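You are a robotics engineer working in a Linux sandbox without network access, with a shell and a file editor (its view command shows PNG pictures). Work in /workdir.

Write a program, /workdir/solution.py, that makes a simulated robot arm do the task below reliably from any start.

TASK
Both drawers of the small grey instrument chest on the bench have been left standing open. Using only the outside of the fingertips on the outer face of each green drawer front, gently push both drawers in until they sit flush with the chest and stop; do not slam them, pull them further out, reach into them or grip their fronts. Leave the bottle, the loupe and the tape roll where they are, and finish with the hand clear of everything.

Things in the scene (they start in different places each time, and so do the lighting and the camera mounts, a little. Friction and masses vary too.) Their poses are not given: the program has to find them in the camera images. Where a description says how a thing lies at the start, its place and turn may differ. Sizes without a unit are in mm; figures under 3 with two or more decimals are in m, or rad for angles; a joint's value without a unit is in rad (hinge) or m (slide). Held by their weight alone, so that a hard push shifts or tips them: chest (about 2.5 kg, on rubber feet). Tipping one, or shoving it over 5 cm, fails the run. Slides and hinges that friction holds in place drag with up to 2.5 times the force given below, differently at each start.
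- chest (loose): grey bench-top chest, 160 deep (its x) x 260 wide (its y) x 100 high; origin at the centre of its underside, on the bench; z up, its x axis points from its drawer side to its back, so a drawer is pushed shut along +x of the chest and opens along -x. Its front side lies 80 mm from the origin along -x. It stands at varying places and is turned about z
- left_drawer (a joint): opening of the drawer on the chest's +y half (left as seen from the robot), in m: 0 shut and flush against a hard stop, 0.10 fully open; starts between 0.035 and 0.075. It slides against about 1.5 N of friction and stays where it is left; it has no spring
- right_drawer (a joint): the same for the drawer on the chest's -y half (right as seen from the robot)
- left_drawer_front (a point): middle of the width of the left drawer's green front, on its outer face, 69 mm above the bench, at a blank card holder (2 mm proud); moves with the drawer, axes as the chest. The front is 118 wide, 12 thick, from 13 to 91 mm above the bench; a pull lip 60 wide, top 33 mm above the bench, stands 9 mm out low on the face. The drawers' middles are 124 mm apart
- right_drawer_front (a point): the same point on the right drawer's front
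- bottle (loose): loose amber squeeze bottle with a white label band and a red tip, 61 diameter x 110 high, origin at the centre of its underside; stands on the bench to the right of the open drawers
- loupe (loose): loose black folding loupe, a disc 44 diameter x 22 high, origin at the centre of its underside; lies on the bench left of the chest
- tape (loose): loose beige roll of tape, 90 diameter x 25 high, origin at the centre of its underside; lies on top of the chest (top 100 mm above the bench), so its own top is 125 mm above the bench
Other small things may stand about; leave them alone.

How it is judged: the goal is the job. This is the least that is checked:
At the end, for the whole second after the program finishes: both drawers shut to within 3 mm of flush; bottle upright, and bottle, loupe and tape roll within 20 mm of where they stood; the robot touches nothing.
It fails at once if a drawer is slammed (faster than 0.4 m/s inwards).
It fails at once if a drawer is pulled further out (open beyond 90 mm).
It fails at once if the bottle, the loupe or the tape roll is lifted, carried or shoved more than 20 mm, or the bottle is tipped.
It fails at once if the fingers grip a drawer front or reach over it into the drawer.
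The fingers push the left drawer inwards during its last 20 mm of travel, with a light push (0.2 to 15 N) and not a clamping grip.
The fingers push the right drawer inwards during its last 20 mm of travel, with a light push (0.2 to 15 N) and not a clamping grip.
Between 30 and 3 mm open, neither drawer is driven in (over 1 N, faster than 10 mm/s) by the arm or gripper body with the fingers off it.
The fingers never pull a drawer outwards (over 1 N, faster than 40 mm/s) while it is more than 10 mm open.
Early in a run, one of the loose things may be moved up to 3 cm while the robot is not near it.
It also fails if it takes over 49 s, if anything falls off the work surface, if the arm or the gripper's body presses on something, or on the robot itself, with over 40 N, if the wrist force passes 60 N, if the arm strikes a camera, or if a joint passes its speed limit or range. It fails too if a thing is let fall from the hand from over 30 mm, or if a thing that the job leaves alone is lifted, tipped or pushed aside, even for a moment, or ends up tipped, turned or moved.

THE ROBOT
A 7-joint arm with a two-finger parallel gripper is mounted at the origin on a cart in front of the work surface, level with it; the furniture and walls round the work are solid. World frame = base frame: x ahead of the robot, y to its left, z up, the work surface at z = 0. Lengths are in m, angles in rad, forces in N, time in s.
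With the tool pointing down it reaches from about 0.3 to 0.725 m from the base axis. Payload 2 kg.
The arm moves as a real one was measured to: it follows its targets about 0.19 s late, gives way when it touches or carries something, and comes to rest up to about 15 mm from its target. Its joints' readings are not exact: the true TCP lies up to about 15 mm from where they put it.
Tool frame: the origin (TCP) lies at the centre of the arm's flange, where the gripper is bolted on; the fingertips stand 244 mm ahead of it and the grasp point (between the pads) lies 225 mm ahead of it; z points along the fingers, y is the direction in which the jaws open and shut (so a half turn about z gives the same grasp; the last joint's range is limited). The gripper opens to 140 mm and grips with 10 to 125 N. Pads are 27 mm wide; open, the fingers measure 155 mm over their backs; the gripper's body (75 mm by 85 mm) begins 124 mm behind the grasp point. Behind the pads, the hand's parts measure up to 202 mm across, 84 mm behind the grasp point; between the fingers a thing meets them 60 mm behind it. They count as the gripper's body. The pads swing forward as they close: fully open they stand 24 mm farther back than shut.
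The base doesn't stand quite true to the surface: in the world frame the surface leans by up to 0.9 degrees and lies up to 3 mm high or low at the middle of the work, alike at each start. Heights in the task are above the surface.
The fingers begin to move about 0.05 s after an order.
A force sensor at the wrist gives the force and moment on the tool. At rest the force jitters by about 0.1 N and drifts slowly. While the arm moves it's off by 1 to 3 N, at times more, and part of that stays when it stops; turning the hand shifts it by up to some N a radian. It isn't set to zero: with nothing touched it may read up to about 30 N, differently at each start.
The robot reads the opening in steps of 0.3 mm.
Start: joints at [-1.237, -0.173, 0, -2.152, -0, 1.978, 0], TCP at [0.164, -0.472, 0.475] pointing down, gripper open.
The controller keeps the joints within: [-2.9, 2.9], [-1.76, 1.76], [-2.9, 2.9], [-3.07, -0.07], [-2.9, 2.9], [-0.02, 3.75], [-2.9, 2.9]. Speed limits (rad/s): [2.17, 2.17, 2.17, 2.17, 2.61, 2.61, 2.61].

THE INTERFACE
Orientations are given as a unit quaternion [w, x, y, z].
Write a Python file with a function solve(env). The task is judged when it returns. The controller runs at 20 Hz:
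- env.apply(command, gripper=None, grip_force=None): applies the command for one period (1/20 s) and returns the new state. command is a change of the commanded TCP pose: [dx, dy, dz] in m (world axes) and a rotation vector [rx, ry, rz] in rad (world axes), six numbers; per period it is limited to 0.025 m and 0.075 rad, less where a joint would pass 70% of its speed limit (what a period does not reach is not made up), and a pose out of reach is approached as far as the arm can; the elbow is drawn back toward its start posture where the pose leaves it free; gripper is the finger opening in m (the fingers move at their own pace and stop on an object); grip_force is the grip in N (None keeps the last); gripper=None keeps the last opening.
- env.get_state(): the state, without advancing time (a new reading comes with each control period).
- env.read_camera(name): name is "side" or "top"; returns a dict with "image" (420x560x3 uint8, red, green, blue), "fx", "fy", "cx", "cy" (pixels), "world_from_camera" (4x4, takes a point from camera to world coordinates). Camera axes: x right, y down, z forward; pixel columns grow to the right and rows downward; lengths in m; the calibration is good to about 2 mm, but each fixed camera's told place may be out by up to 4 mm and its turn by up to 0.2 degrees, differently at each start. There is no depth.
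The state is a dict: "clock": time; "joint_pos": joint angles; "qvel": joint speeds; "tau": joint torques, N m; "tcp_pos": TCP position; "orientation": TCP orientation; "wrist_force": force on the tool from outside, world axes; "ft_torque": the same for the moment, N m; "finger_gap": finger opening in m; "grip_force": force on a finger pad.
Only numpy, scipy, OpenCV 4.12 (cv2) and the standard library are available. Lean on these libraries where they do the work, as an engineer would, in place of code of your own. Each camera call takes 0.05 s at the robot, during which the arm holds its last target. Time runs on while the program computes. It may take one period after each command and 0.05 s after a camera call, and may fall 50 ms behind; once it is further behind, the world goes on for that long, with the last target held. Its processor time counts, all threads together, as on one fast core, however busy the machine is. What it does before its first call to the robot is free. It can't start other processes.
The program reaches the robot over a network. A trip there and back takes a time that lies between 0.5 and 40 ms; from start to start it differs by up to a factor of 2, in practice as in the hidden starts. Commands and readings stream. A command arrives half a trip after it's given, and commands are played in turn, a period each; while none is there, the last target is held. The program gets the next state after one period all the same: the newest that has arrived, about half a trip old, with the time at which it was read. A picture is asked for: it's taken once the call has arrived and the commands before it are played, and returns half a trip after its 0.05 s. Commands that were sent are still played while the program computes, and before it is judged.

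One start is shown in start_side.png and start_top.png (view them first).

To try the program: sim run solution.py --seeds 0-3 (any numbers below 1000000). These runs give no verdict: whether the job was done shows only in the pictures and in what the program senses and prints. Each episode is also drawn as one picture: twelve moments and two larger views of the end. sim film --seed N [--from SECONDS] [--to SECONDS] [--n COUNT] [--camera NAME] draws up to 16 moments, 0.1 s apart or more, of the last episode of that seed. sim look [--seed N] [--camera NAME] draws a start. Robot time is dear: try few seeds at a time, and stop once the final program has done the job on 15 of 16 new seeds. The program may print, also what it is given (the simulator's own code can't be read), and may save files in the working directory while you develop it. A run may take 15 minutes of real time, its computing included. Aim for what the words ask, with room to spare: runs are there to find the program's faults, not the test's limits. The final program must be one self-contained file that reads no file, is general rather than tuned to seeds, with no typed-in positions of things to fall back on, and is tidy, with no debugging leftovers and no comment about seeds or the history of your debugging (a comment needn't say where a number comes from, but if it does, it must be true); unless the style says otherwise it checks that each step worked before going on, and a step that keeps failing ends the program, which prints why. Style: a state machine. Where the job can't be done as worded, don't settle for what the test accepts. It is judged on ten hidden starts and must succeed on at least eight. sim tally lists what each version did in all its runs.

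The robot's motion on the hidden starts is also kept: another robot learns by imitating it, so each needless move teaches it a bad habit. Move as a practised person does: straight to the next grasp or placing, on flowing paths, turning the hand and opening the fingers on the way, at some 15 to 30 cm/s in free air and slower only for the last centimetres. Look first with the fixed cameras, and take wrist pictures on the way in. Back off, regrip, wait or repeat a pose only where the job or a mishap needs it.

View /workdir/start_side.png

View /workdir/start_top.png

```bash
cd /workdir; ls -la; sim --help; sim run --help; sim look --help; sim film --help; python3 -c "import cv2,scipy,sys;print(cv2.__version__,scipy.__version__,sys.version)"; nproc
```

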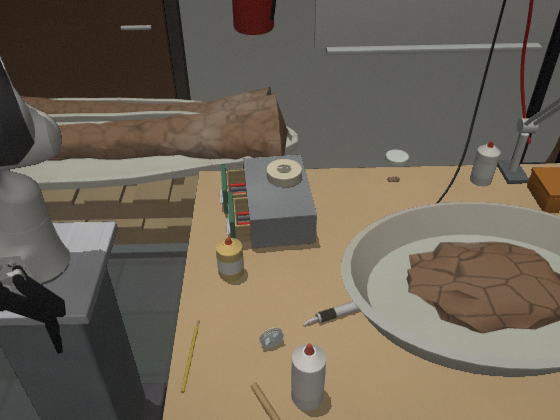

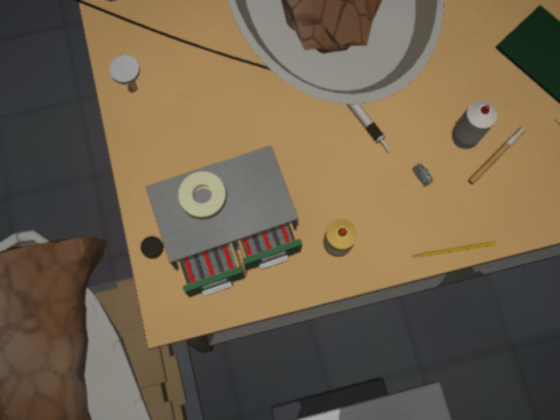

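```text
total 624
drwxr-xr-x  3 agent agent   4096 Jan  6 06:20 .
drwxr-xr-x 23 root  root    4096 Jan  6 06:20 ..
drwxr-xr-x  2 agent agent   4096 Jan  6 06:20 pics
-rw-r--r--  1 agent agent 336343 Jan  1  1970 start_side.png
-rw-r--r--  1 agent agent 284897 Jan  1  1970 start_top.png
usage: sim [-h] {run,look,film,tally} ...

positional arguments:
  {run,look,film,tally}

options:
  -h, --help            show this help message and exit
usage: sim run [-h] [--seeds SEEDS] [--film] program

positional arguments:
  program

options:
  -h, --help     show this help message and exit
  --seeds SEEDS
  --film
usage: sim look [-h] [--seed SEED] [--camera CAMERA]

options:
  -h, --help       show this help message and exit
  --seed SEED
  --camera CAMERA
usage: sim film [-h] [--seed SEED] [--from START] [--to STOP] [--n N]
                [--camera CAMERA]

options:
  -h, --help       show this help message and exit
  --seed SEED
  --from START
  --to STOP
  --n N
  --camera CAMERA
4.12.0 1.16.1 3.13.15 (main, Aug  5 2026, 12:25:43) [GCC 15.3.0]
4
```

```bash
cd /workdir; for s in 0 1 2 3 4 5; do sim look --seed $s; done; ls pics; sim tally
```

```text
picture: /workdir/pics/look_1.png
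picture: /workdir/pics/look_2.png
picture: /workdir/pics/look_3.png
picture: /workdir/pics/look_4.png
picture: /workdir/pics/look_5.png
picture: /workdir/pics/look_6.png
look_1.png
look_2.png
look_3.png
look_4.png
look_5.png
look_6.png
no runs yet
```

```bash
cd /workdir; python3 -c "
import cv2,numpy as np
ims=[cv2.imread(f'pics/look_{i}.png') for i in range(1,7)]
print(ims[0].shape)
cv2.imwrite('m.png',np.vstack([np.hstack(ims[i:i+2]) for i in (0,2,4)]))
"
```

View /workdir/m.png

```text
(420, 560, 3)
```

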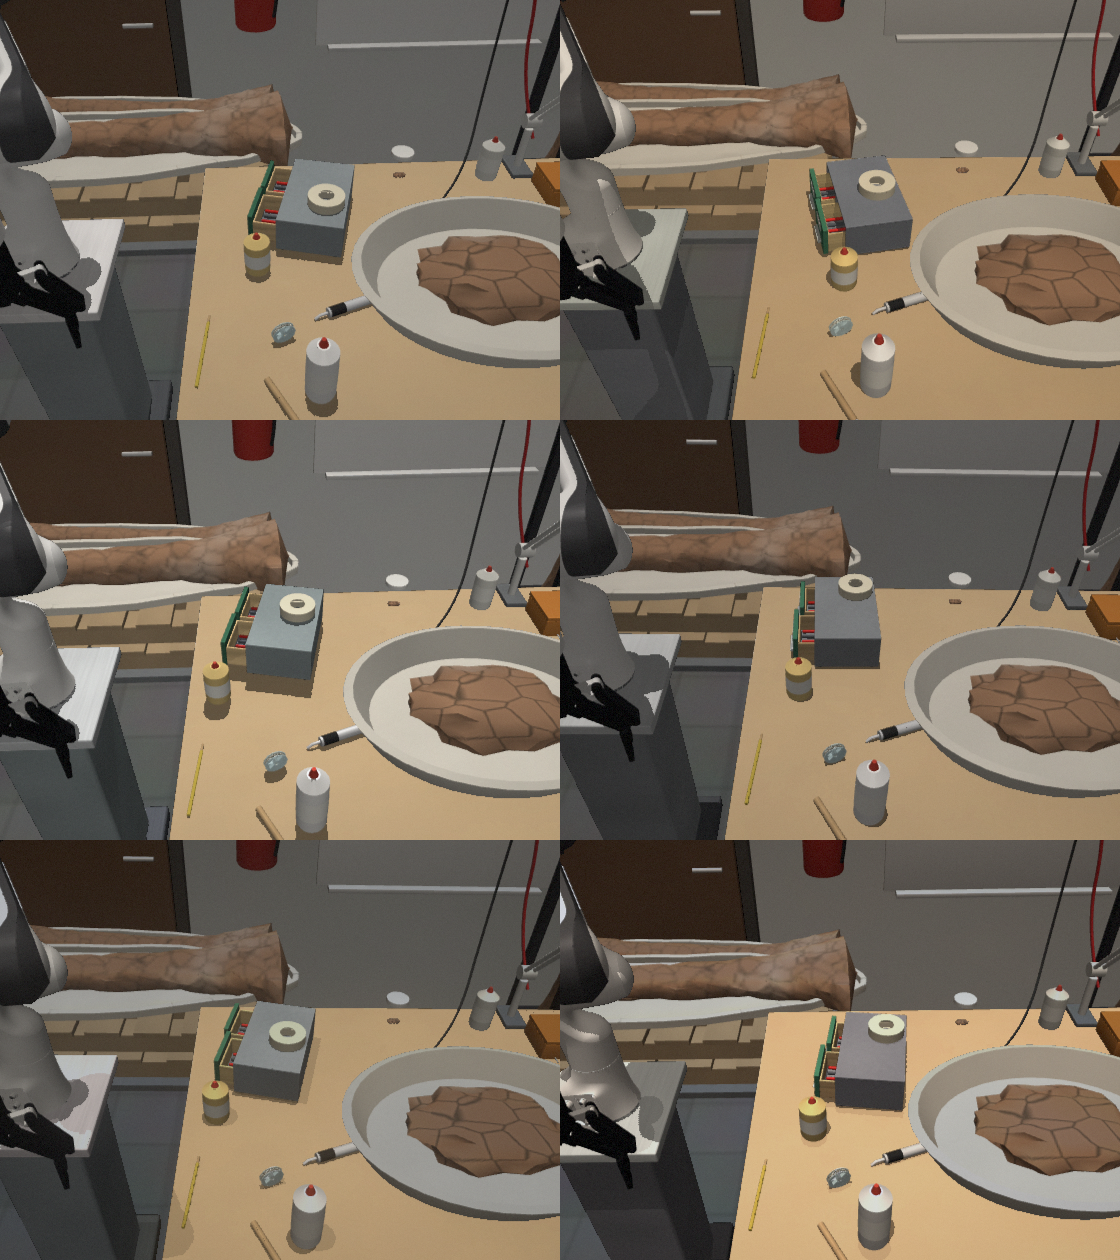

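```bash
cd /workdir; mkdir -p data; cat > cap.py <<'E'
import numpy as np, pickle, glob
def solve(env):
    d={n:env.read_camera(n) for n in ("top","side")}
    d['state']=env.get_state()
    n=len(glob.glob('/workdir/data/c*.pkl'))
    pickle.dump(d,open(f'/workdir/data/c{n:02d}.pkl','wb'))
    if n==0:
        print(d['state'])
        for k in ("top","side"): print({a:b for a,b in d[k].items() if a!='image'})
E
sim run cap.py --seeds 0-7; ls data
```

```text
seed 0: ran (1.42 s)
  peaks (forces smoothed over 0.04 s; joint_speed as a share of its limit): {'wrist_N': 0.09, 'joint_speed': 0.0}
seed 1: ran (1.42 s)
  peaks (forces smoothed over 0.04 s; joint_speed as a share of its limit): {'wrist_N': 0.09, 'joint_speed': 0.0}
  printed:
    {'clock': 0.1167, 'joint_pos': array([-1.23700594e+00, -1.74198242e-01,  3.41466553e-04, -2.15096124e+00,
           -6.20186666e-06,  1.97858425e+00, -1.99878316e-06]), 'qvel': array([ 1.17176762e-03,  1.97356583e-03,  8.36821581e-04, -1.50246261e-04,
            3.47556605e-04, -7.71160532e-04, -7.58196746e-05]), 'tau': array([ -0.39889506, -24.98096946,  -0.67802604,  23.69031133,
             0.63574264,   2.52042632,  -0.07292957]), 'tcp_pos': array([ 0.16399489, -0.47238949,  0.47586101]), 'orientation': array([ 5.54300544e-04,  8.14845823e-01, -5.79677026e-01,  7.23208796e-04]), 'wrist_force': array([  2.27601208, -13.25754563,  -6.12269333]), 'ft_torque': array([ 0.02857316, -0.01506783,  0.0219505 ]), 'grip_force': 0.0, 'finger_gap': 0.139988}
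    {'fx': 680.0521163891626, 'fy': 680.0521163891626, 'cx': 271.18737652299393, 'cy': 197.28461796702447, 'world_from_camera': array([[-0.2807439 , -0.92444782,  0.25802923,  0.19201036],
           [-0.95957079,  0.27599778, -0.05521895,  0.14180457],
           [-0.02016845, -0.2630997 , -0.96455782,  1.34162104],
           [ 0.        ,  0.        ,  0.        ,  1.        ]])}
    {'fx': 540.9053639811447, 'fy': 540.9053639811447, 'cx': 272.5873052005533, 'cy': 210.686211684768, 'world_from_camera': array([[ 0.99997416, -0.00220629,  0.00684156,  0.53340399],
           [-0.00662092, -0.65334444,  0.75703184, -0.9451947 ],
           [ 0.00279966, -0.75705758, -0.65334217,  0.93342736],
           [ 0.        ,  0.        ,  0.        ,  1.        ]])}
seed 2: ran (1.42 s)
  peaks (forces smoothed over 0.04 s; joint_speed as a share of its limit): {'wrist_N': 0.09, 'joint_speed': 0.0}
seed 3: ran (1.42 s)
  peaks (forces smoothed over 0.04 s; joint_speed as a share of its limit): {'wrist_N': 0.09, 'joint_speed': 0.0}
seed 4: ran (1.42 s)
  peaks (forces smoothed over 0.04 s; joint_speed as a share of its limit): {'wrist_N': 0.09, 'joint_speed': 0.0}
seed 5: ran (1.43 s)
  peaks (forces smoothed over 0.04 s; joint_speed as a share of its limit): {'wrist_N': 0.09, 'joint_speed': 0.0}
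seed 6: ran (1.43 s)
  peaks (forces smoothed over 0.04 s; joint_speed as a share of its limit): {'wrist_N': 0.09, 'joint_speed': 0.0}
seed 7: ran (1.42 s)
  peaks (forces smoothed over 0.04 s; joint_speed as a share of its limit): {'wrist_N': 0.09, 'joint_speed': 0.0}
8 run
c00.pkl
c01.pkl
c02.pkl
c03.pkl
c04.pkl
c05.pkl
c06.pkl
c07.pkl
```

```bash
cd /workdir; python3 -c "
import cv2,numpy as np,pickle,glob
ds=[pickle.load(open(f,'rb')) for f in sorted(glob.glob('data/c*.pkl'))]
ims=[d['top']['image'][:,:,::-1] for d in ds]
cv2.imwrite('m.png',np.vstack([np.hstack(ims[i:i+3]) for i in (0,3)]+[np.hstack([ims[6],ims[7],ims[7]*0])]))
cv2.imwrite('z.png',np.vstack([np.hstack([cv2.resize(ims[j][100:340,100:380],None,fx=3,fy=3,interpolation=cv2.INTER_CUBIC) for j in (i,i+1)]) for i in (0,2)]))
for d in ds: print(d['top']['world_from_camera'][:3,3],d['top']['fx'])
"
```

View /workdir/m.png

View /workdir/z.png

```text
[0.19201036 0.14180457 1.34162104] 680.0521163891626
[0.19177143 0.13445273 1.36351614] 680.0521163891626
[0.17623818 0.13495469 1.3680128 ] 680.0521163891626
[0.18972828 0.15321884 1.34461342] 680.0521163891626
[0.16728765 0.14056426 1.36823223] 680.0521163891626
[0.193818   0.14032852 1.33909675] 680.0521163891626
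[0.17595852 0.1213476  1.36759056] 680.0521163891626
[0.1938741  0.15182686 1.3379509 ] 680.0521163891626
```

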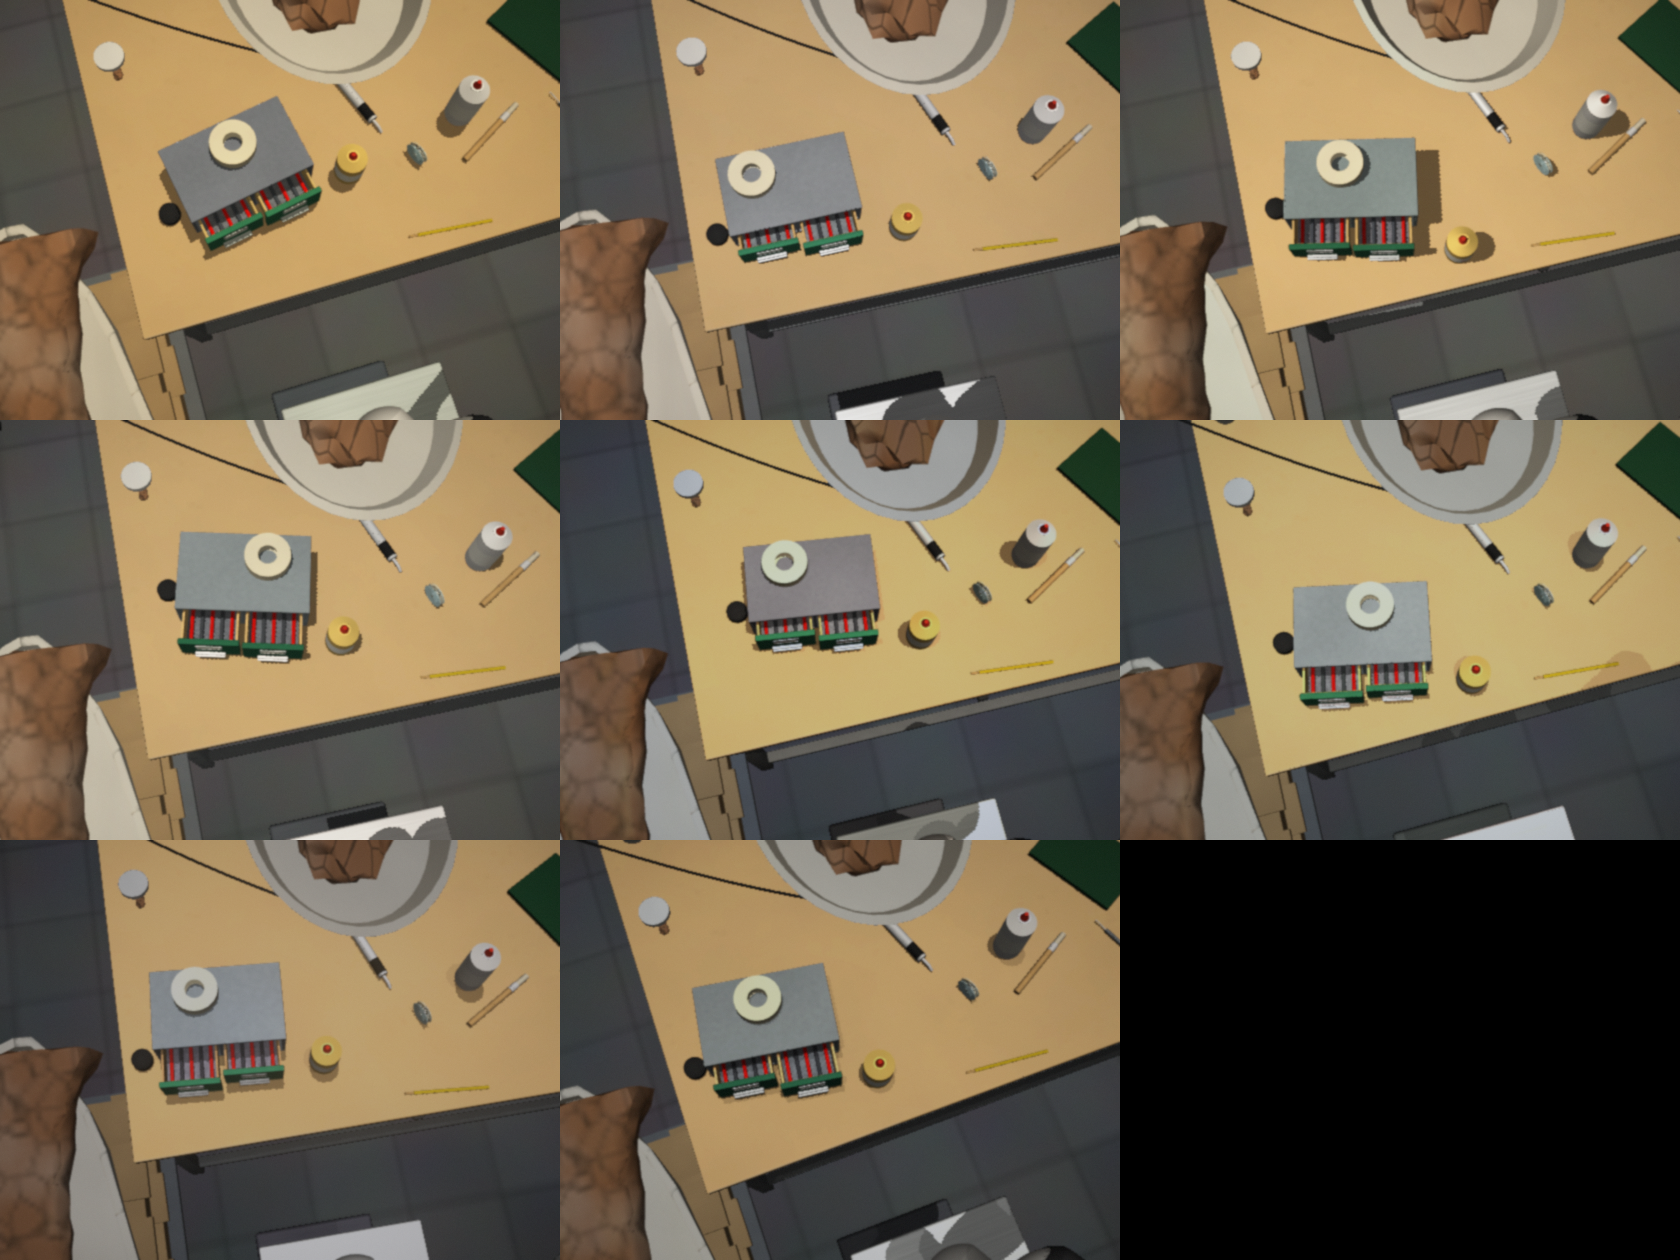

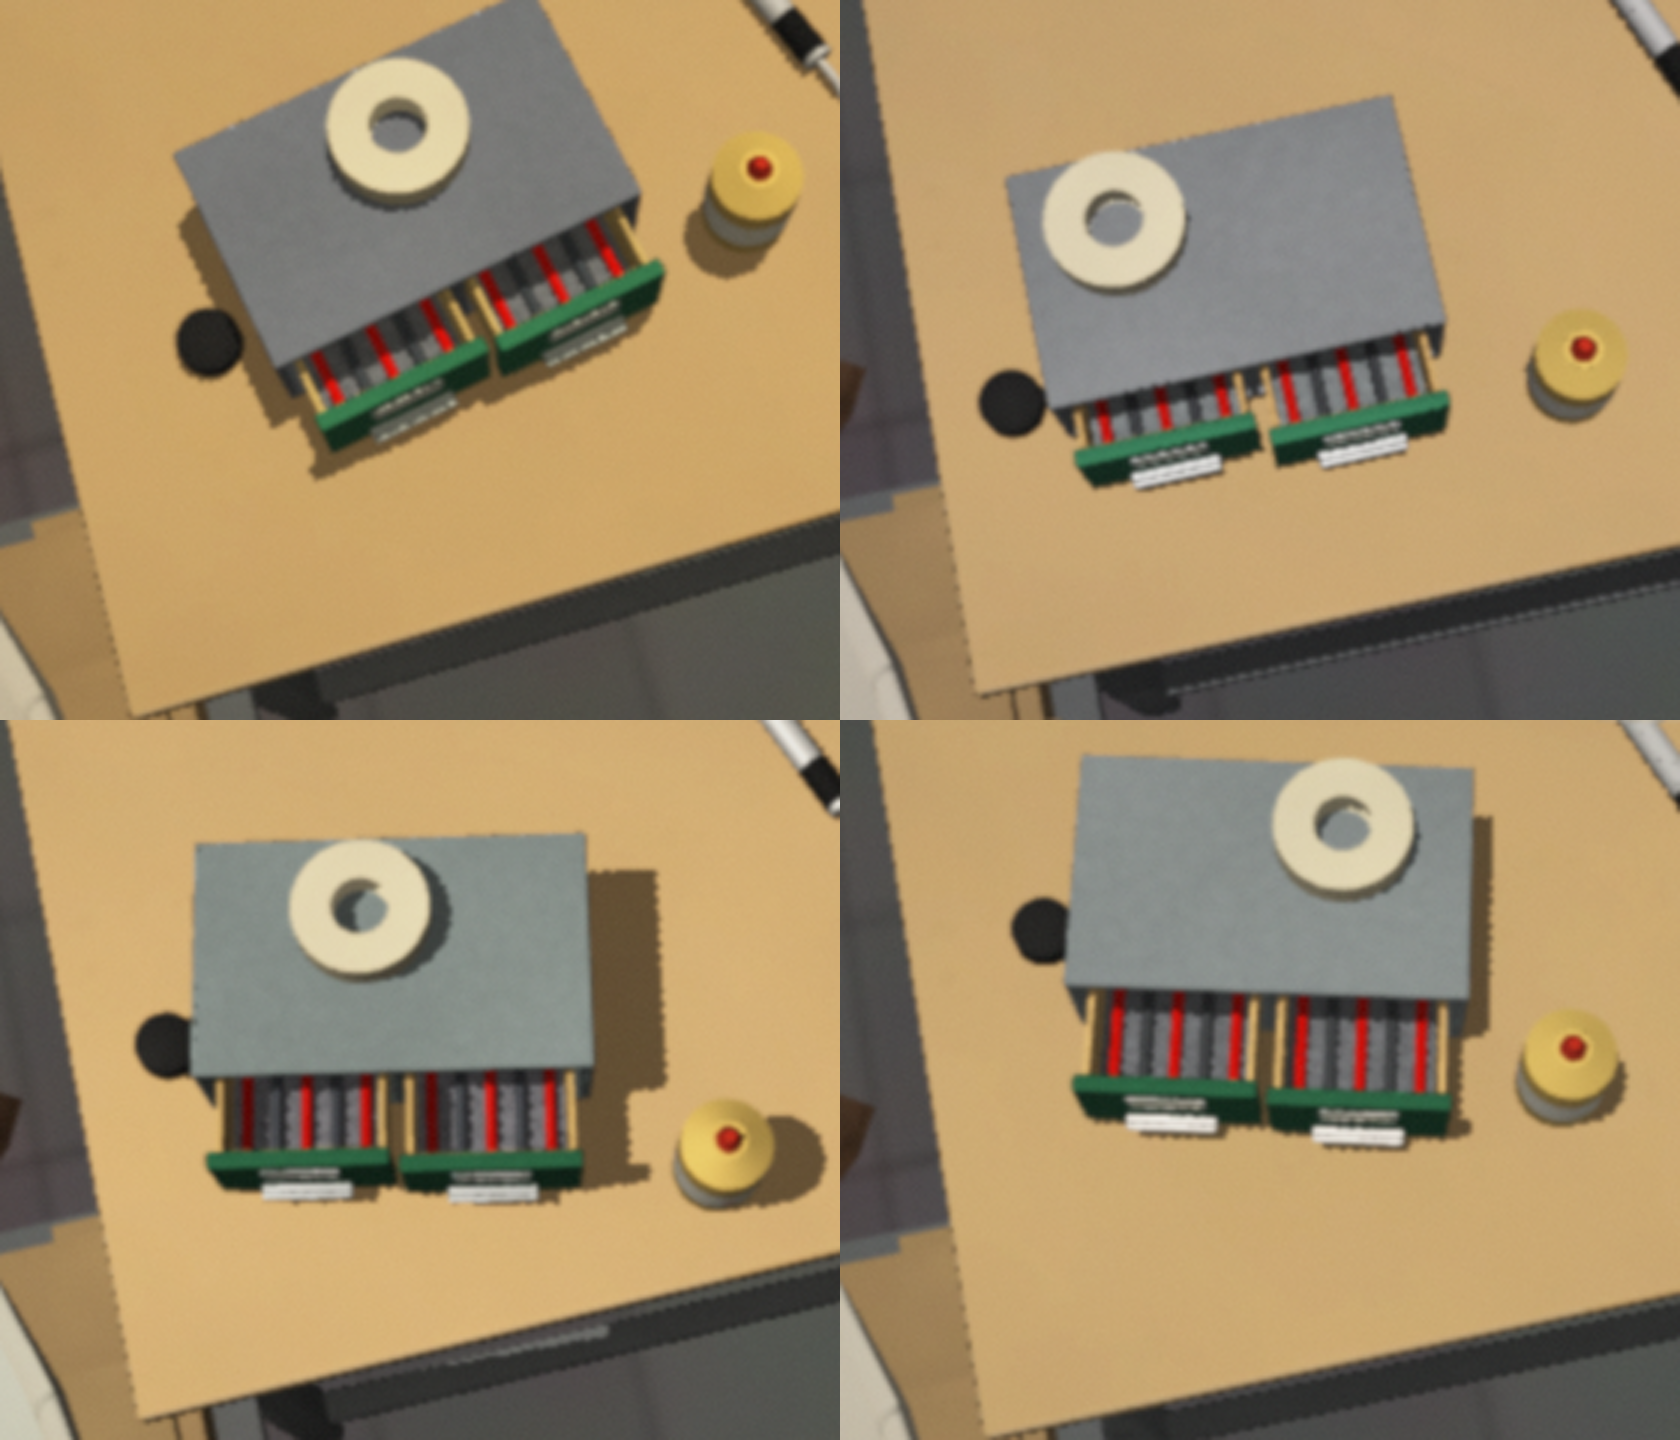

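```bash
cd /workdir; cat > vis.py <<'E'
import cv2
import numpy as np
from scipy.ndimage import map_coordinates
from scipy.optimize import least_squares

CHEST_DEPTH, CHEST_WIDTH, CHEST_HEIGHT = 0.160, 0.260, 0.100
FRONT_WIDTH, FRONT_THICKNESS, FRONT_TOP = 0.118, 0.012, 0.091
DRAWER_Y = {"left": 0.062, "right": -0.062}

def project(cam, pts):
    T=cam["world_from_camera"]
    p=(pts-T[:3,3])@T[:3,:3]
    return p[...,:2]/p[...,2:]*[cam["fx"],cam["fy"]]+[cam["cx"],cam["cy"]]
E
python3 -c "
from vis import *
import pickle,glob
ds=[pickle.load(open(f,'rb')) for f in sorted(glob.glob('data/c*.pkl'))]
out=[]
for d in ds:
    X,Y=np.meshgrid(np.arange(.70,.28,-.001),np.arange(.44,-.04,-.001),indexing='ij')
    uv=project(d['top'],np.dstack([X,Y,X*0+.1])).astype('f4')
    out.append(cv2.remap(d['top']['image'],uv,None,cv2.INTER_CUBIC)[:,:,::-1])
cv2.imwrite('m.png',np.vstack([np.hstack(out[:4]),np.hstack(out[4:])]))
cv2.imwrite('z.png',np.vstack([np.hstack([cv2.resize(ds[j]['side']['image'][140:290,190:370,::-1],None,fx=3,fy=3,interpolation=cv2.INTER_CUBIC) for j in (i,i+1,i+2)]) for i in (0,3)]))
print(ds[3]['top']['image'][180:245,196])
"
```

View /workdir/m.png

View /workdir/z.png

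```text
[[138 143 141]
 [136 142 141]
 [137 143 141]
 [137 144 141]
 [138 144 142]
 [139 144 142]
 [140 145 141]
 [134 140 137]
 [118 122 118]
 [ 84  84  81]
 [ 56  52  51]
 [ 51  46  45]
 [ 50  45  45]
 [ 50  48  48]
 [ 51  48  49]
 [ 51  49  49]
 [ 62  61  62]
 [ 80  79  80]
 [ 96  95  96]
 [105 105 106]
 [105 105 108]
 [106 106 106]
 [105 104 107]
 [108 107 108]
 [109 108 110]
 [110 110 113]
 [115 115 117]
 [118 119 121]
 [117 118 120]
 [111 113 114]
 [110 109 112]
 [112 112 114]
 [118 118 118]
 [113 113 114]
 [109 110 110]
 [110 110 113]
 [111 111 112]
 [102 105 104]
 [ 76  93  84]
 [ 53  96  70]
 [ 47 102  69]
 [ 46 102  67]
 [ 46 104  69]
 [ 44  97  65]
 [ 54  85  65]
 [105 110 101]
 [147 144 136]
 [110 109 102]
 [ 69  77  67]
 [ 49  63  51]
 [ 70  82  72]
 [150 151 142]
 [211 207 199]
 [211 206 197]
 [207 201 190]
 [219 209 195]
 [205 184 158]
 [203 171 123]
 [204 169 114]
 [205 171 116]
 [204 171 116]
 [204 172 117]
 [205 170 115]
 [205 171 116]
 [205 171 116]]
```

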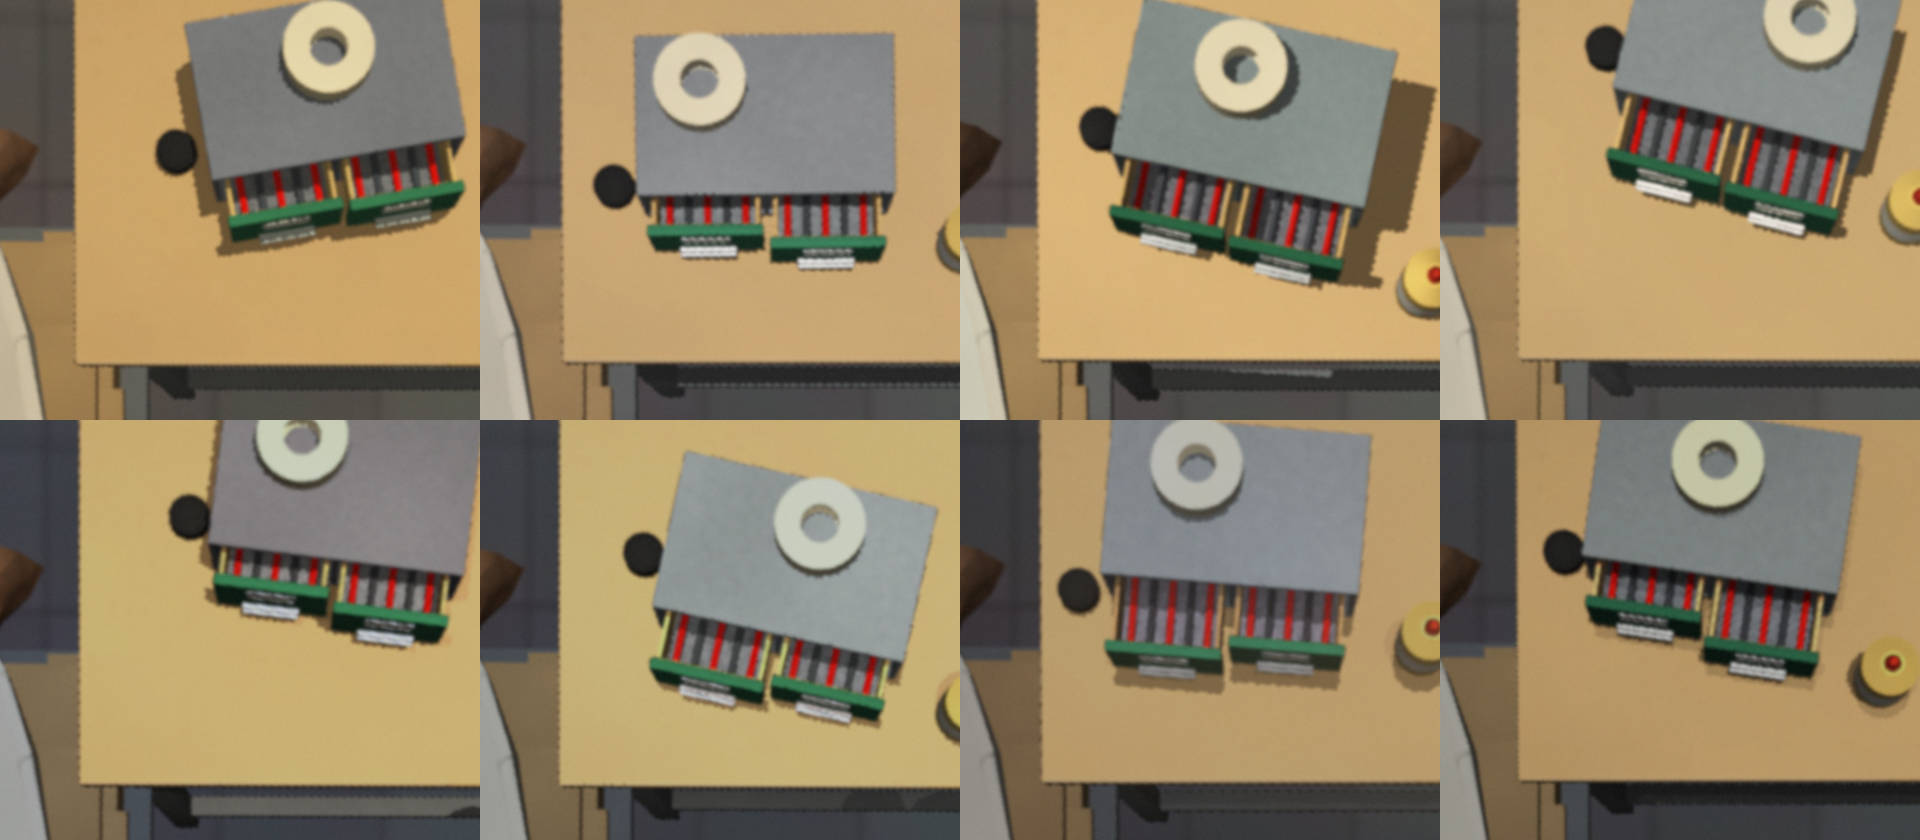

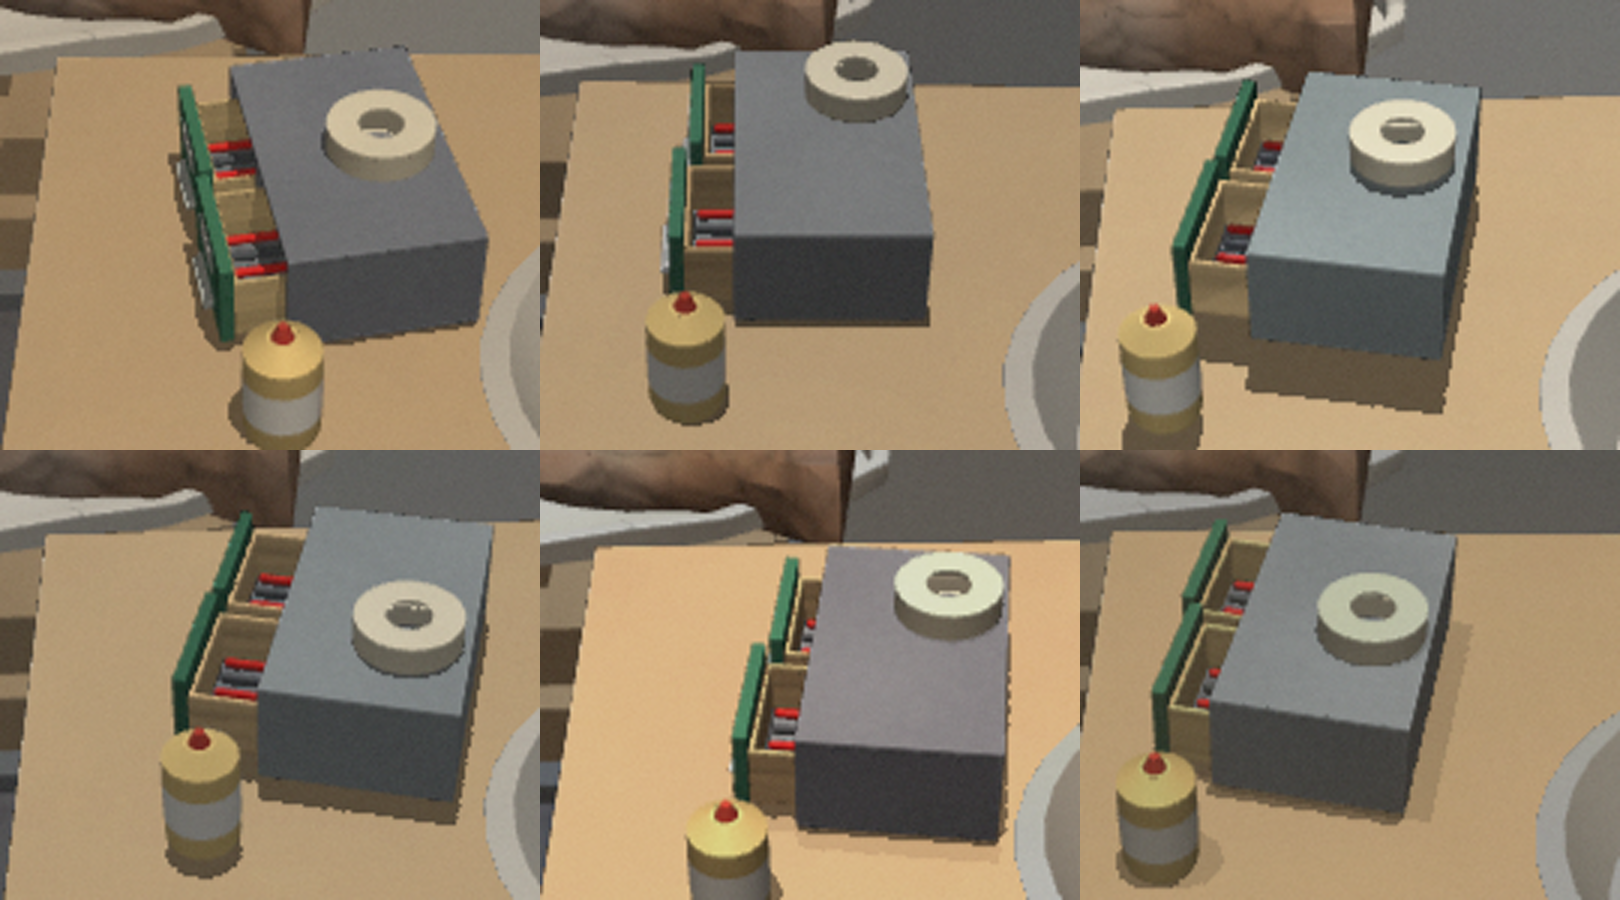

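```bash
cd /workdir; cat > vis.py <<'E'
from dataclasses import dataclass

import cv2
import numpy as np
from scipy.ndimage import gaussian_filter1d
from scipy.optimize import least_squares
from scipy.spatial.transform import Rotation

# Chest, from the task description (m).
CHEST_DEPTH, CHEST_WIDTH, CHEST_HEIGHT = 0.160, 0.260, 0.100
FRONT_BOTTOM, FRONT_TOP = 0.013, 0.091
DRAWER_Y = {"right": -0.062, "left": 0.062}


# ---------------------------------------------------------------- vision

@dataclass
class Chest:
    """Pose of the chest on the bench and the opening of each drawer (None if hidden)."""
    x: float
    y: float
    yaw: float
    opening: dict = None

    @property
    def rotation(self):
        return Rotation.from_euler("z", self.yaw)

    def to_world(self, points):
        return np.asarray(points) @ self.rotation.as_matrix().T + [self.x, self.y, 0.0]

    def to_local(self, points):
        return (np.asarray(points) - [self.x, self.y, 0.0]) @ self.rotation.as_matrix()


def sample(camera, image, points):
    """Values of `image` where a 2-D grid of world points shows in the camera."""
    pose = camera["world_from_camera"]
    p = (points - pose[:3, 3]) @ pose[:3, :3]
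    pixels = p[..., :2] / p[..., 2:] * [camera["fx"], camera["fy"]] + [camera["cx"], camera["cy"]]
    return cv2.remap(image, pixels.astype(np.float32), None, cv2.INTER_LINEAR)


def green_mask(image):
    return cv2.inRange(cv2.cvtColor(image, cv2.COLOR_RGB2HSV), (55, 80, 15), (90, 255, 255))


def search_lid(camera, centre, span, yaws):
    """Rough chest pose: a grey lid-sized patch with green in front and no grey round it."""
    cell = 0.004
    hsv = cv2.cvtColor(camera["image"], cv2.COLOR_RGB2HSV)
    masks = cv2.merge([cv2.inRange(hsv, (0, 0, 60), (180, 55, 255)), green_mask(camera["image"])])
    axis = np.arange(-span, span, cell)
    grid = np.dstack([*np.meshgrid(axis, axis, indexing="ij"),
                      np.full((axis.size, axis.size), CHEST_HEIGHT)])
    plan = sample(camera, masks, grid + [*centre, 0.0]).astype(np.float32) / 255
    deep, wide, rim, apron = (round(v / cell) for v in (CHEST_DEPTH, CHEST_WIDTH, 0.016, 0.104))
    middle = span / cell

    def total(image, rows, cols):
        return cv2.boxFilter(image, -1, (cols, rows), normalize=False, borderType=cv2.BORDER_CONSTANT)

    candidates = []
    for yaw in yaws:
        turn = cv2.getRotationMatrix2D((middle, middle), -np.degrees(yaw), 1.0)
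        grey, green = cv2.split(cv2.warpAffine(plan, turn, plan.shape[:2]))
        lid = total(grey, deep, wide)
        around = np.roll(total(grey, deep + rim, wide + 2 * rim), -rim // 2, axis=0) - lid
        fronts = np.roll(total(green, apron, wide), (deep + apron) // 2, axis=0)
        score = lid - around + 2 * np.minimum(fronts, 0.3 * apron * wide) - 2 * total(green, deep, wide)
        _, best, _, (col, row) = cv2.minMaxLoc(score)
        x, y, _ = Chest(*centre, yaw).to_world([axis[row], axis[col], 0.0])
        candidates.append((best, x, y, yaw))
    return Chest(*max(candidates)[1:])


def fit_lid(camera, chest):
    """Refine the pose on the lid's four edges; None unless enough of them are in view."""
    image = camera["image"].astype(np.float32)
    half = np.array([CHEST_DEPTH, CHEST_WIDTH, 0.0]) / 2
    along = np.linspace(-0.9, 0.9, 24)[:, None]
    sides = np.array([[1.0, 0, 0], [-1, 0, 0], [0, 1, 0], [0, -1, 0]])
    rim = np.vstack([(n + along * n[[1, 0, 2]]) * half for n in sides]) + [0, 0, CHEST_HEIGHT]
    normals = np.repeat(sides, along.size, axis=0)
    for reach in (0.012, 0.005):
        offsets = np.arange(-reach, reach, 0.0005)
        rays = chest.to_world(rim[:, None] + offsets[:, None] * normals[:, None])
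        slope = np.linalg.norm(gaussian_filter1d(sample(camera, image, rays), 2, axis=1, order=1), axis=2)
        edges = rays[np.arange(len(rays)), slope.argmax(axis=1)]

        def misfit(pose):
            return np.sum((Chest(*pose).to_local(edges) - rim) * normals, axis=1)

        fit = least_squares(misfit, [chest.x, chest.y, chest.yaw], loss="cauchy", f_scale=0.001,
                            x_scale=[0.01, 0.01, 0.1], max_nfev=15)
        chest = Chest(*fit.x)
    seen = ((np.abs(fit.fun) < 0.002) & (slope.max(axis=1) > 2.0)).reshape(4, -1).mean(axis=1)
    chest.seen=seen
    return chest if min(seen[:2].max(), seen[2:].max()) > 0.6 and seen.mean() > 0.5 else None


def measure_opening(camera, chest, drawer):
    """Opening of a drawer, from the lower edge of its green face beside the pull lip."""
    openings = np.arange(-0.015, 0.110, 0.0005)
    beside_lip = np.outer([-1, 1], np.linspace(0.038, 0.052, 8)).ravel()
    x, y = np.meshgrid(-CHEST_DEPTH / 2 - openings, DRAWER_Y[drawer] + beside_lip)
    rays = chest.to_world(np.dstack([x, y, np.full_like(x, FRONT_BOTTOM)]))
    colour = sample(camera, camera["image"].astype(np.float32), rays)
    green = sample(camera, green_mask(camera["image"]), rays) > 127
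    slope = gaussian_filter1d(colour[..., 1] - colour[..., 0], 2, axis=1, order=1)
    found = []
    for is_green, drop in zip(green, slope):
        if is_green.any():
            near_end = np.abs(openings - openings[is_green][-1]) < 0.005
            found.append(openings[near_end][drop[near_end].argmin()])
    if len(found) < len(beside_lip) // 2:
        return None
    return float(np.median(found))
E
cat > t.py <<'E'
from vis import *
import pickle,glob,time
cv2.setNumThreads(1)
for f in sorted(glob.glob('data/c*.pkl')):
    c=pickle.load(open(f,'rb'))['top']
    t=time.process_time()
    r=search_lid(c,(0.55,0),0.5,np.radians(np.arange(-45,46,3)));t1=time.process_time()
    ch=fit_lid(c,r);t2=time.process_time()
    o={d:measure_opening(c,ch,d) for d in DRAWER_Y};t3=time.process_time()
    print(np.round([r.x,r.y,np.degrees(r.yaw),ch.x,ch.y,np.degrees(ch.yaw)],4),ch.seen.round(2),{k:round(v,4) for k,v in o.items()},np.round([t1-t,t2-t1,t3-t2],3))
E
python3 t.py
cat > kin.py <<'E'
import numpy as np
from scipy.spatial.transform import Rotation as R
from scipy.optimize import least_squares
DH=[(0,.333,0),(0,0,-np.pi/2),(0,.316,np.pi/2),(.0825,0,np.pi/2),(-.0825,.384,-np.pi/2),(0,0,np.pi/2),(.088,.107,np.pi/2)]
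def fk(q):
    T=np.eye(4);o=[]
    for (a,d,al),t in zip(DH,q):
        c,s,ca,sa=np.cos(t),np.sin(t),np.cos(al),np.sin(al)
        T=T@np.array([[c,-s,0,a],[s*ca,c*ca,-sa,-d*sa],[s*sa,c*sa,ca,d*ca],[0,0,0,1]]);o.append(T)
    return o
q0=np.array([-1.237,-0.173,0,-2.152,0,1.978,0])
if __name__=='__main__':
  print(fk(q0)[-1].round(3))
  for tilt in (15,20,25,30):
   for tip,yaw in (((.36,.03,.063),-15),((.38,.05,.063),15),((.38,.25,.063),-15),((.58,.2,.063),0)):
    Rt=R.from_euler('z',yaw,degrees=True)*R.from_euler('y',-tilt,degrees=True)*R.from_euler('x',np.pi)
    p=np.array(tip)-Rt.apply([0,0,.244])
    def res(q):
        T=fk(q)[-1];return np.r_[T[:3,3]-p,(R.from_matrix(T[:3,:3])*Rt.inv()).as_rotvec(),1e-2*q[2]]
    q=least_squares(res,np.r_[0,q0[1:]]).x
    print(tilt,tip,yaw,p.round(3),q.round(2),'wrist',fk(q)[4][:3,3].round(2))
E
python3 kin.py
```

```text
[0.6206 0.1165 9.     0.6209 0.1151 9.9879] [0.83 1.   1.   1.  ] {'right': 0.0495, 'left': 0.045} [0.225 0.015 0.005]
[0.586  0.156  0.     0.5863 0.1553 0.6273] [0.88 1.   0.96 1.  ] {'right': 0.0508, 'left': 0.0375} [0.114 0.012 0.005]
[  0.6012   0.1445 -12.       0.5983   0.1465 -12.2564] [0.92 1.   0.96 1.  ] {'right': 0.062, 'left': 0.0565} [0.081 0.011 0.005]
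[  0.6617   0.1233 -15.       0.6586   0.1234 -14.2953] [0.92 1.   0.96 1.  ] {'right': 0.0695, 'left': 0.066} [0.069 0.009 0.005]
[ 0.642   0.0948 -9.      0.6401  0.0943 -7.3136] [0.83 1.   0.96 1.  ] {'right': 0.048, 'left': 0.035} [0.078 0.014 0.006]
[  0.564    0.1238 -12.       0.5641   0.1256 -12.4826] [0.83 1.   0.96 1.  ] {'right': 0.0475, 'left': 0.057} [0.086 0.012 0.006]
[ 0.6197  0.1656 -6.      0.6166  0.1647 -4.7193] [0.88 1.   1.   1.  ] {'right': 0.0425, 'left': 0.0578} [0.08  0.013 0.005]
[ 0.6276  0.1578 -9.      0.6249  0.1589 -8.6117] [0.96 1.   1.   1.  ] {'right': 0.0685, 'left': 0.046} [0.078 0.011 0.005]
[[ 0.328 -0.945 -0.     0.164]
 [-0.945 -0.328  0.001 -0.472]
 [-0.001  0.    -1.     0.475]
 [ 0.     0.     0.     1.   ]]
15 (0.36, 0.03, 0.063) -15 [0.299 0.046 0.299] [ 0.12 -0.57  0.   -3.08 -0.25  2.74  0.6 ] wrist [0.19 0.02 0.38]
15 (0.38, 0.05, 0.063) 15 [0.319 0.034 0.299] [ 0.12 -0.49 -0.   -3.03  0.11  2.8  -0.24] wrist [0.21 0.03 0.38]
15 (0.38, 0.25, 0.063) -15 [0.319 0.266 0.299] [ 0.67 -0.18 -0.   -2.69 -0.44  2.63  1.31] wrist [0.25 0.2  0.4 ]
15 (0.58, 0.2, 0.063) 0 [0.517 0.2   0.299] [ 0.36  0.18  0.   -2.28 -0.21  2.7   0.54] wrist [0.42 0.15 0.38]
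20 (0.36, 0.03, 0.063) -15 [0.279 0.052 0.292] [ 0.11 -0.62  0.   -3.15 -0.42  2.83  0.75] wrist [0.17 0.02 0.37]
20 (0.38, 0.05, 0.063) 15 [0.299 0.028 0.292] [ 0.14 -0.53  0.   -3.12  0.2   2.93 -0.32] wrist [0.18 0.02 0.36]
20 (0.38, 0.25, 0.063) -15 [0.299 0.272 0.292] [ 0.7  -0.19 -0.   -2.72 -0.64  2.65  1.51] wrist [0.24 0.2  0.39]
20 (0.58, 0.2, 0.063) 0 [0.497 0.2   0.292] [ 0.35  0.15  0.   -2.36 -0.38  2.82  0.69] wrist [0.4  0.14 0.37]
25 (0.36, 0.03, 0.063) -15 [0.26  0.057 0.284] [ 0.07 -0.65  0.   -3.21 -0.68  2.92  0.97] wrist [0.15 0.01 0.36]
25 (0.38, 0.05, 0.063) 15 [0.28  0.023 0.284] [ 0.2  -0.55 -0.   -3.19  0.41  3.07 -0.46] wrist [0.16 0.03 0.35]
25 (0.38, 0.25, 0.063) -15 [0.28  0.277 0.284] [ 0.73 -0.2  -0.   -2.74 -0.84  2.65  1.72] wrist [0.23 0.2  0.39]
25 (0.58, 0.2, 0.063) 0 [0.477 0.2   0.284] [ 0.32  0.14  0.   -2.42 -0.68  2.93  0.96] wrist [0.39 0.13 0.36]
30 (0.36, 0.03, 0.063) -15 [0.242 0.062 0.274] [-0.01 -0.66  0.   -3.23 -1.1   3.    1.31] wrist [ 0.15 -0.    0.36]
30 (0.38, 0.05, 0.063) 15 [0.262 0.018 0.274] [ 0.45 -0.46 -0.   -3.09  1.55  3.24 -1.38] wrist [0.17 0.08 0.36]
30 (0.38, 0.25, 0.063) -15 [0.262 0.282 0.274] [ 0.77 -0.19 -0.   -2.75 -1.03  2.62  1.93] wrist [0.22 0.21 0.38]
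30 (0.58, 0.2, 0.063) 0 [0.458 0.2   0.274] [ 0.29  0.14  0.   -2.42 -1.11  2.98  1.35] wrist [0.39 0.11 0.36]
```

```bash
cd /workdir; cat > watch.py <<'E'
import numpy as np, cv2
def solve(env):
    prev=None
    while env.get_state()['clock']<7:
        im=cv2.GaussianBlur(env.read_camera('top')['image'],(5,5),0).astype(int)
        if prev is not None:
            m=np.abs(im-prev).max(2)>25
            if m.sum()>20:
                r,c=np.nonzero(m);print(round(env.get_state()['clock'],2),m.sum(),r.min(),r.max(),c.min(),c.max())
        prev=im
        for _ in range(3): env.apply(np.zeros(6))
E
sim run watch.py --seeds 0-5
```

```text
seed 0: ran (8.38 s, 0.07 s of it while the program computed)
  peaks (forces smoothed over 0.04 s; joint_speed as a share of its limit): {'wrist_N': 0.09, 'joint_speed': 0.0}
seed 1: ran (8.32 s)
  peaks (forces smoothed over 0.04 s; joint_speed as a share of its limit): {'wrist_N': 0.09, 'joint_speed': 0.0}
seed 2: ran (8.4 s)
  peaks (forces smoothed over 0.04 s; joint_speed as a share of its limit): {'wrist_N': 0.09, 'joint_speed': 0.0}
seed 3: ran (8.36 s)
  peaks (forces smoothed over 0.04 s; joint_speed as a share of its limit): {'wrist_N': 0.09, 'joint_speed': 0.0}
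seed 4: ran (8.35 s)
  peaks (forces smoothed over 0.04 s; joint_speed as a share of its limit): {'wrist_N': 0.09, 'joint_speed': 0.0}
seed 5: ran (8.47 s)
  peaks (forces smoothed over 0.04 s; joint_speed as a share of its limit): {'wrist_N': 0.09, 'joint_speed': 0.0}
seed 0 drawn, picture: /workdir/pics/film_14_0.png
seed 1 drawn, picture: /workdir/pics/film_14_1.png
seed 2 drawn, picture: /workdir/pics/film_14_2.png
seed 3 drawn, picture: /workdir/pics/film_14_3.png
seed 4 drawn, picture: /workdir/pics/film_14_4.png
seed 5 drawn, picture: /workdir/pics/film_14_5.png
6 run
```

```bash
cd /workdir; cat > solution.py <<'E'
"""Push both drawers of the instrument chest shut with the tips of the closed fingers.

States: LOOK -> (APPROACH -> PUSH) for each open drawer -> WITHDRAW -> CHECK -> DONE or FAILED.
"""
from collections import deque
from dataclasses import dataclass
from enum import Enum, auto

import cv2
import numpy as np
from scipy.interpolate import BSpline
from scipy.ndimage import gaussian_filter1d
from scipy.optimize import least_squares
from scipy.spatial.transform import Rotation, Slerp

E
sed -n '/^# Chest, from/,/^DRAWER_Y/p' vis.py >> solution.py
cat >> solution.py <<'E'

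# Robot.
PERIOD = 0.05
LAG_PERIODS = 4
FINGERTIP = np.array([0.0, 0.0, 0.244])
PAD_HALF_WIDTH = 0.0135

# Pushing.
TILT = np.radians(12)
FINGER_GAP = 0.004
PUSH_HEIGHT = 0.064
STAND_OFF = 0.030
FREE_SPEED, PUSH_SPEED, SEAT_SPEED = 0.28, 0.06, 0.02
ACCELERATION = 0.6
SEAT_ZONE = 0.018
OVERTRAVEL = 0.040
STOP_FORCE = 7.0


E
sed -n '/^# -* vision/,$p' vis.py | grep -v 'chest.seen' >> solution.py
cat >> solution.py <<'E'


# ---------------------------------------------------------------- motion

class Hand:
    """Steers the leading edge of the fingertips, and trims out the arm's tracking error."""

    EDGE = FINGERTIP + [PAD_HALF_WIDTH, 0.0, 0.0]

    def __init__(self, env):
        self.env = env
        self.state = env.get_state()
        self.target, self.rotation = self.position, self.measured_rotation
        self.velocity = np.zeros(3)
        self.trim = np.zeros(3)
        self.tcp_command = np.array(self.state["tcp_pos"])
        self.recent = deque([self.target] * (LAG_PERIODS + 1), maxlen=LAG_PERIODS + 1)

    @property
    def measured_rotation(self):
        return Rotation.from_quat(self.state["orientation"], scalar_first=True)

    @property
    def position(self):
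        return self.state["tcp_pos"] + self.measured_rotation.apply(self.EDGE)

    @property
    def force(self):
        return np.array(self.state["wrist_force"])

    def step(self, target, rotation):
        tcp = target + self.trim - rotation.apply(self.EDGE)
        turn = (rotation * self.rotation.inv()).as_rotvec()
        self.state = self.env.apply(np.r_[tcp - self.tcp_command, turn], gripper=FINGER_GAP)
        self.velocity = (target - self.target) / PERIOD
        self.tcp_command, self.target, self.rotation = tcp, target, rotation
        self.recent.append(target)

    def glide(self, controls, rotation, end_speed):
        """Poses, one a period, along the smooth curve that the control points span."""
        points = np.vstack([self.target, *controls])
        degree = min(3, len(points) - 1)
        knots = np.r_[[0] * degree, np.linspace(0, 1, len(points) - degree + 1), [1] * degree]
        curve = BSpline(knots, points, degree)
        u = np.linspace(0, 1, 200)
        d1, d2 = curve(u, 1), curve(u, 2)
        s = np.r_[0, np.cumsum(np.linalg.norm(np.diff(curve(u), axis=0), axis=1))]
        bend = np.linalg.norm(np.cross(d1, d2), axis=1) / (np.linalg.norm(d1, axis=1) ** 3 + 1e-12)
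        limit = np.minimum(FREE_SPEED ** 2, ACCELERATION / (bend + 1e-6))
        limit[0], limit[-1] = self.velocity @ self.velocity, end_speed ** 2
        speed = np.sqrt(np.min(limit + 2 * ACCELERATION * np.abs(s[:, None] - s), axis=1))
        t = np.r_[0, np.cumsum(2 * np.diff(s) / (speed[1:] + speed[:-1]))]
        ticks = np.linspace(0, t[-1], int(np.ceil(t[-1] / PERIOD)) + 1)[1:]
        phase = np.minimum(ticks / (0.8 * t[-1]), 1)
        turns = Slerp([0, 1], Rotation.concatenate([self.rotation, rotation]))(phase ** 2 * (3 - 2 * phase))
        return list(zip(curve(np.interp(ticks, t, u)), turns))


def push_rotation(chest):
    return chest.rotation * Rotation.from_euler("xy", [np.pi, -TILT])


def solve(env):
    hand = Hand(env)
    cam = env.read_camera("top")
    chest = fit_lid(cam, search_lid(cam, (0.55, 0), 0.5, np.radians(np.arange(-45, 46, 3))))
    op = {d: measure_opening(cam, chest, d) for d in DRAWER_Y}
    env.note('chest', chest, op)
    rot = push_rotation(chest)
    for d, y in DRAWER_Y.items():
        x = -0.08 - op[d] - STAND_OFF
        if d == "right":
            c = [[x - 0.05, y - 0.17, 0.22], [x - 0.035, y, 0.20], [x - 0.03, y, PUSH_HEIGHT], [x, y, PUSH_HEIGHT]]
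        else:
            y0 = DRAWER_Y['right']
            c = [[x + 0.01, y0, PUSH_HEIGHT], [x - 0.025, y0, PUSH_HEIGHT], [x - 0.025, y, PUSH_HEIGHT], [x, y, PUSH_HEIGHT]]
        env.note('approach')
        for i, (p, r) in enumerate(hand.glide(chest.to_world(c), rot, PUSH_SPEED)):
            hand.step(p, r)
            if d == 'right' and i in (36, 44, 52):
                env.read_camera('top')
        env.note('push')
        ax = chest.rotation.apply([1, 0, 0])
        f0 = hand.force
        while True:
            rest = -0.08 - chest.to_local(hand.target)[0]
            v = np.interp(rest, [0.005, 0.025], [SEAT_SPEED, PUSH_SPEED])
            hand.step(hand.target + ax * v * PERIOD, rot)
            if (f0 - hand.force) @ ax > 8 or rest < -OVERTRAVEL:
                break
        env.note('stop')
        for _ in range(6): hand.step(hand.target, rot)
        env.read_camera('top'); env.read_camera('side')
    env.note('withdraw')
    back = chest.to_world([-0.15, y, PUSH_HEIGHT])
    end = np.r_[back[:2] / np.linalg.norm(back[:2]) * 0.37, 0.19]
    for p, r in hand.glide([back, end], rot, 0.0): hand.step(p, r)
    for _ in range(4): hand.step(hand.target, rot)
    cam = env.read_camera("top"); env.read_camera('side')
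    c2 = fit_lid(cam, chest)
    print(chest, op, c2, {d: measure_opening(cam, c2, d) for d in DRAWER_Y})
E
cat > harness.txt <<'E'

_solve = solve
def solve(env):
    import pickle
    class P:
        def __init__(s): s.log=[]; s.cams=[]; s.notes=[]
        def get_state(s): return env.get_state()
        def apply(s,c,**k):
            st=env.apply(c,**k); s.log.append((np.array(c),st)); return st
        def read_camera(s,n):
            c=env.read_camera(n); s.cams.append((n,len(s.log),c)); return c
        def note(s,n,*a): s.notes.append((n,len(s.log),[getattr(x,'__dict__',x) for x in a]))
    p=P(); s0=env.get_state()
    try: _solve(p)
    finally:
        key='%06d'%(abs(p.cams[0][2]['world_from_camera'][0,3])*1e8%1e6)
        print('log',key)
        pickle.dump(dict(s0=s0,log=p.log,cams=p.cams,notes=p.notes),open(f'/workdir/data/r{key}.pkl','wb'))
E
cat solution.py harness.txt > dev.py; sim run dev.py --seeds 0-1
```

```text
seed 0: ran (15.7 s)
  peaks (forces smoothed over 0.04 s; joint_speed as a share of its limit): {'wrist_N': 12.02, 'joint_speed': 0.47}
  printed:
    Chest(x=np.float64(0.6585943172540576), y=np.float64(0.12337509162218081), yaw=np.float64(-0.24949935162001788), opening=None) {'right': 0.06950000000000008, 'left': 0.06600000000000007} Chest(x=np.float64(0.658662586051313), y=np.float64(0.123369027708506), yaw=np.float64(-0.2495580598837576), opening=None) {'right': -0.00024999999999998634, 'left': 1.3877787807814457e-17}
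    log 972828
seed 1: ran (14.66 s)
  peaks (forces smoothed over 0.04 s; joint_speed as a share of its limit): {'wrist_N': 12.77, 'joint_speed': 0.54}
  printed:
    Chest(x=np.float64(0.6208754916395783), y=np.float64(0.11508017019806148), yaw=np.float64(0.17432105821606347), opening=None) {'right': 0.04950000000000006, 'left': 0.045000000000000054} Chest(x=np.float64(0.6207747870644595), y=np.float64(0.11511101457015954), yaw=np.float64(0.1741717997965459), opening=None) {'right': -0.0014999999999999875, 'left': -0.0014999999999999875}
    log 201036
seed 0 drawn, picture: /workdir/pics/film_16_0.png
seed 1 drawn, picture: /workdir/pics/film_16_1.png
2 run
```

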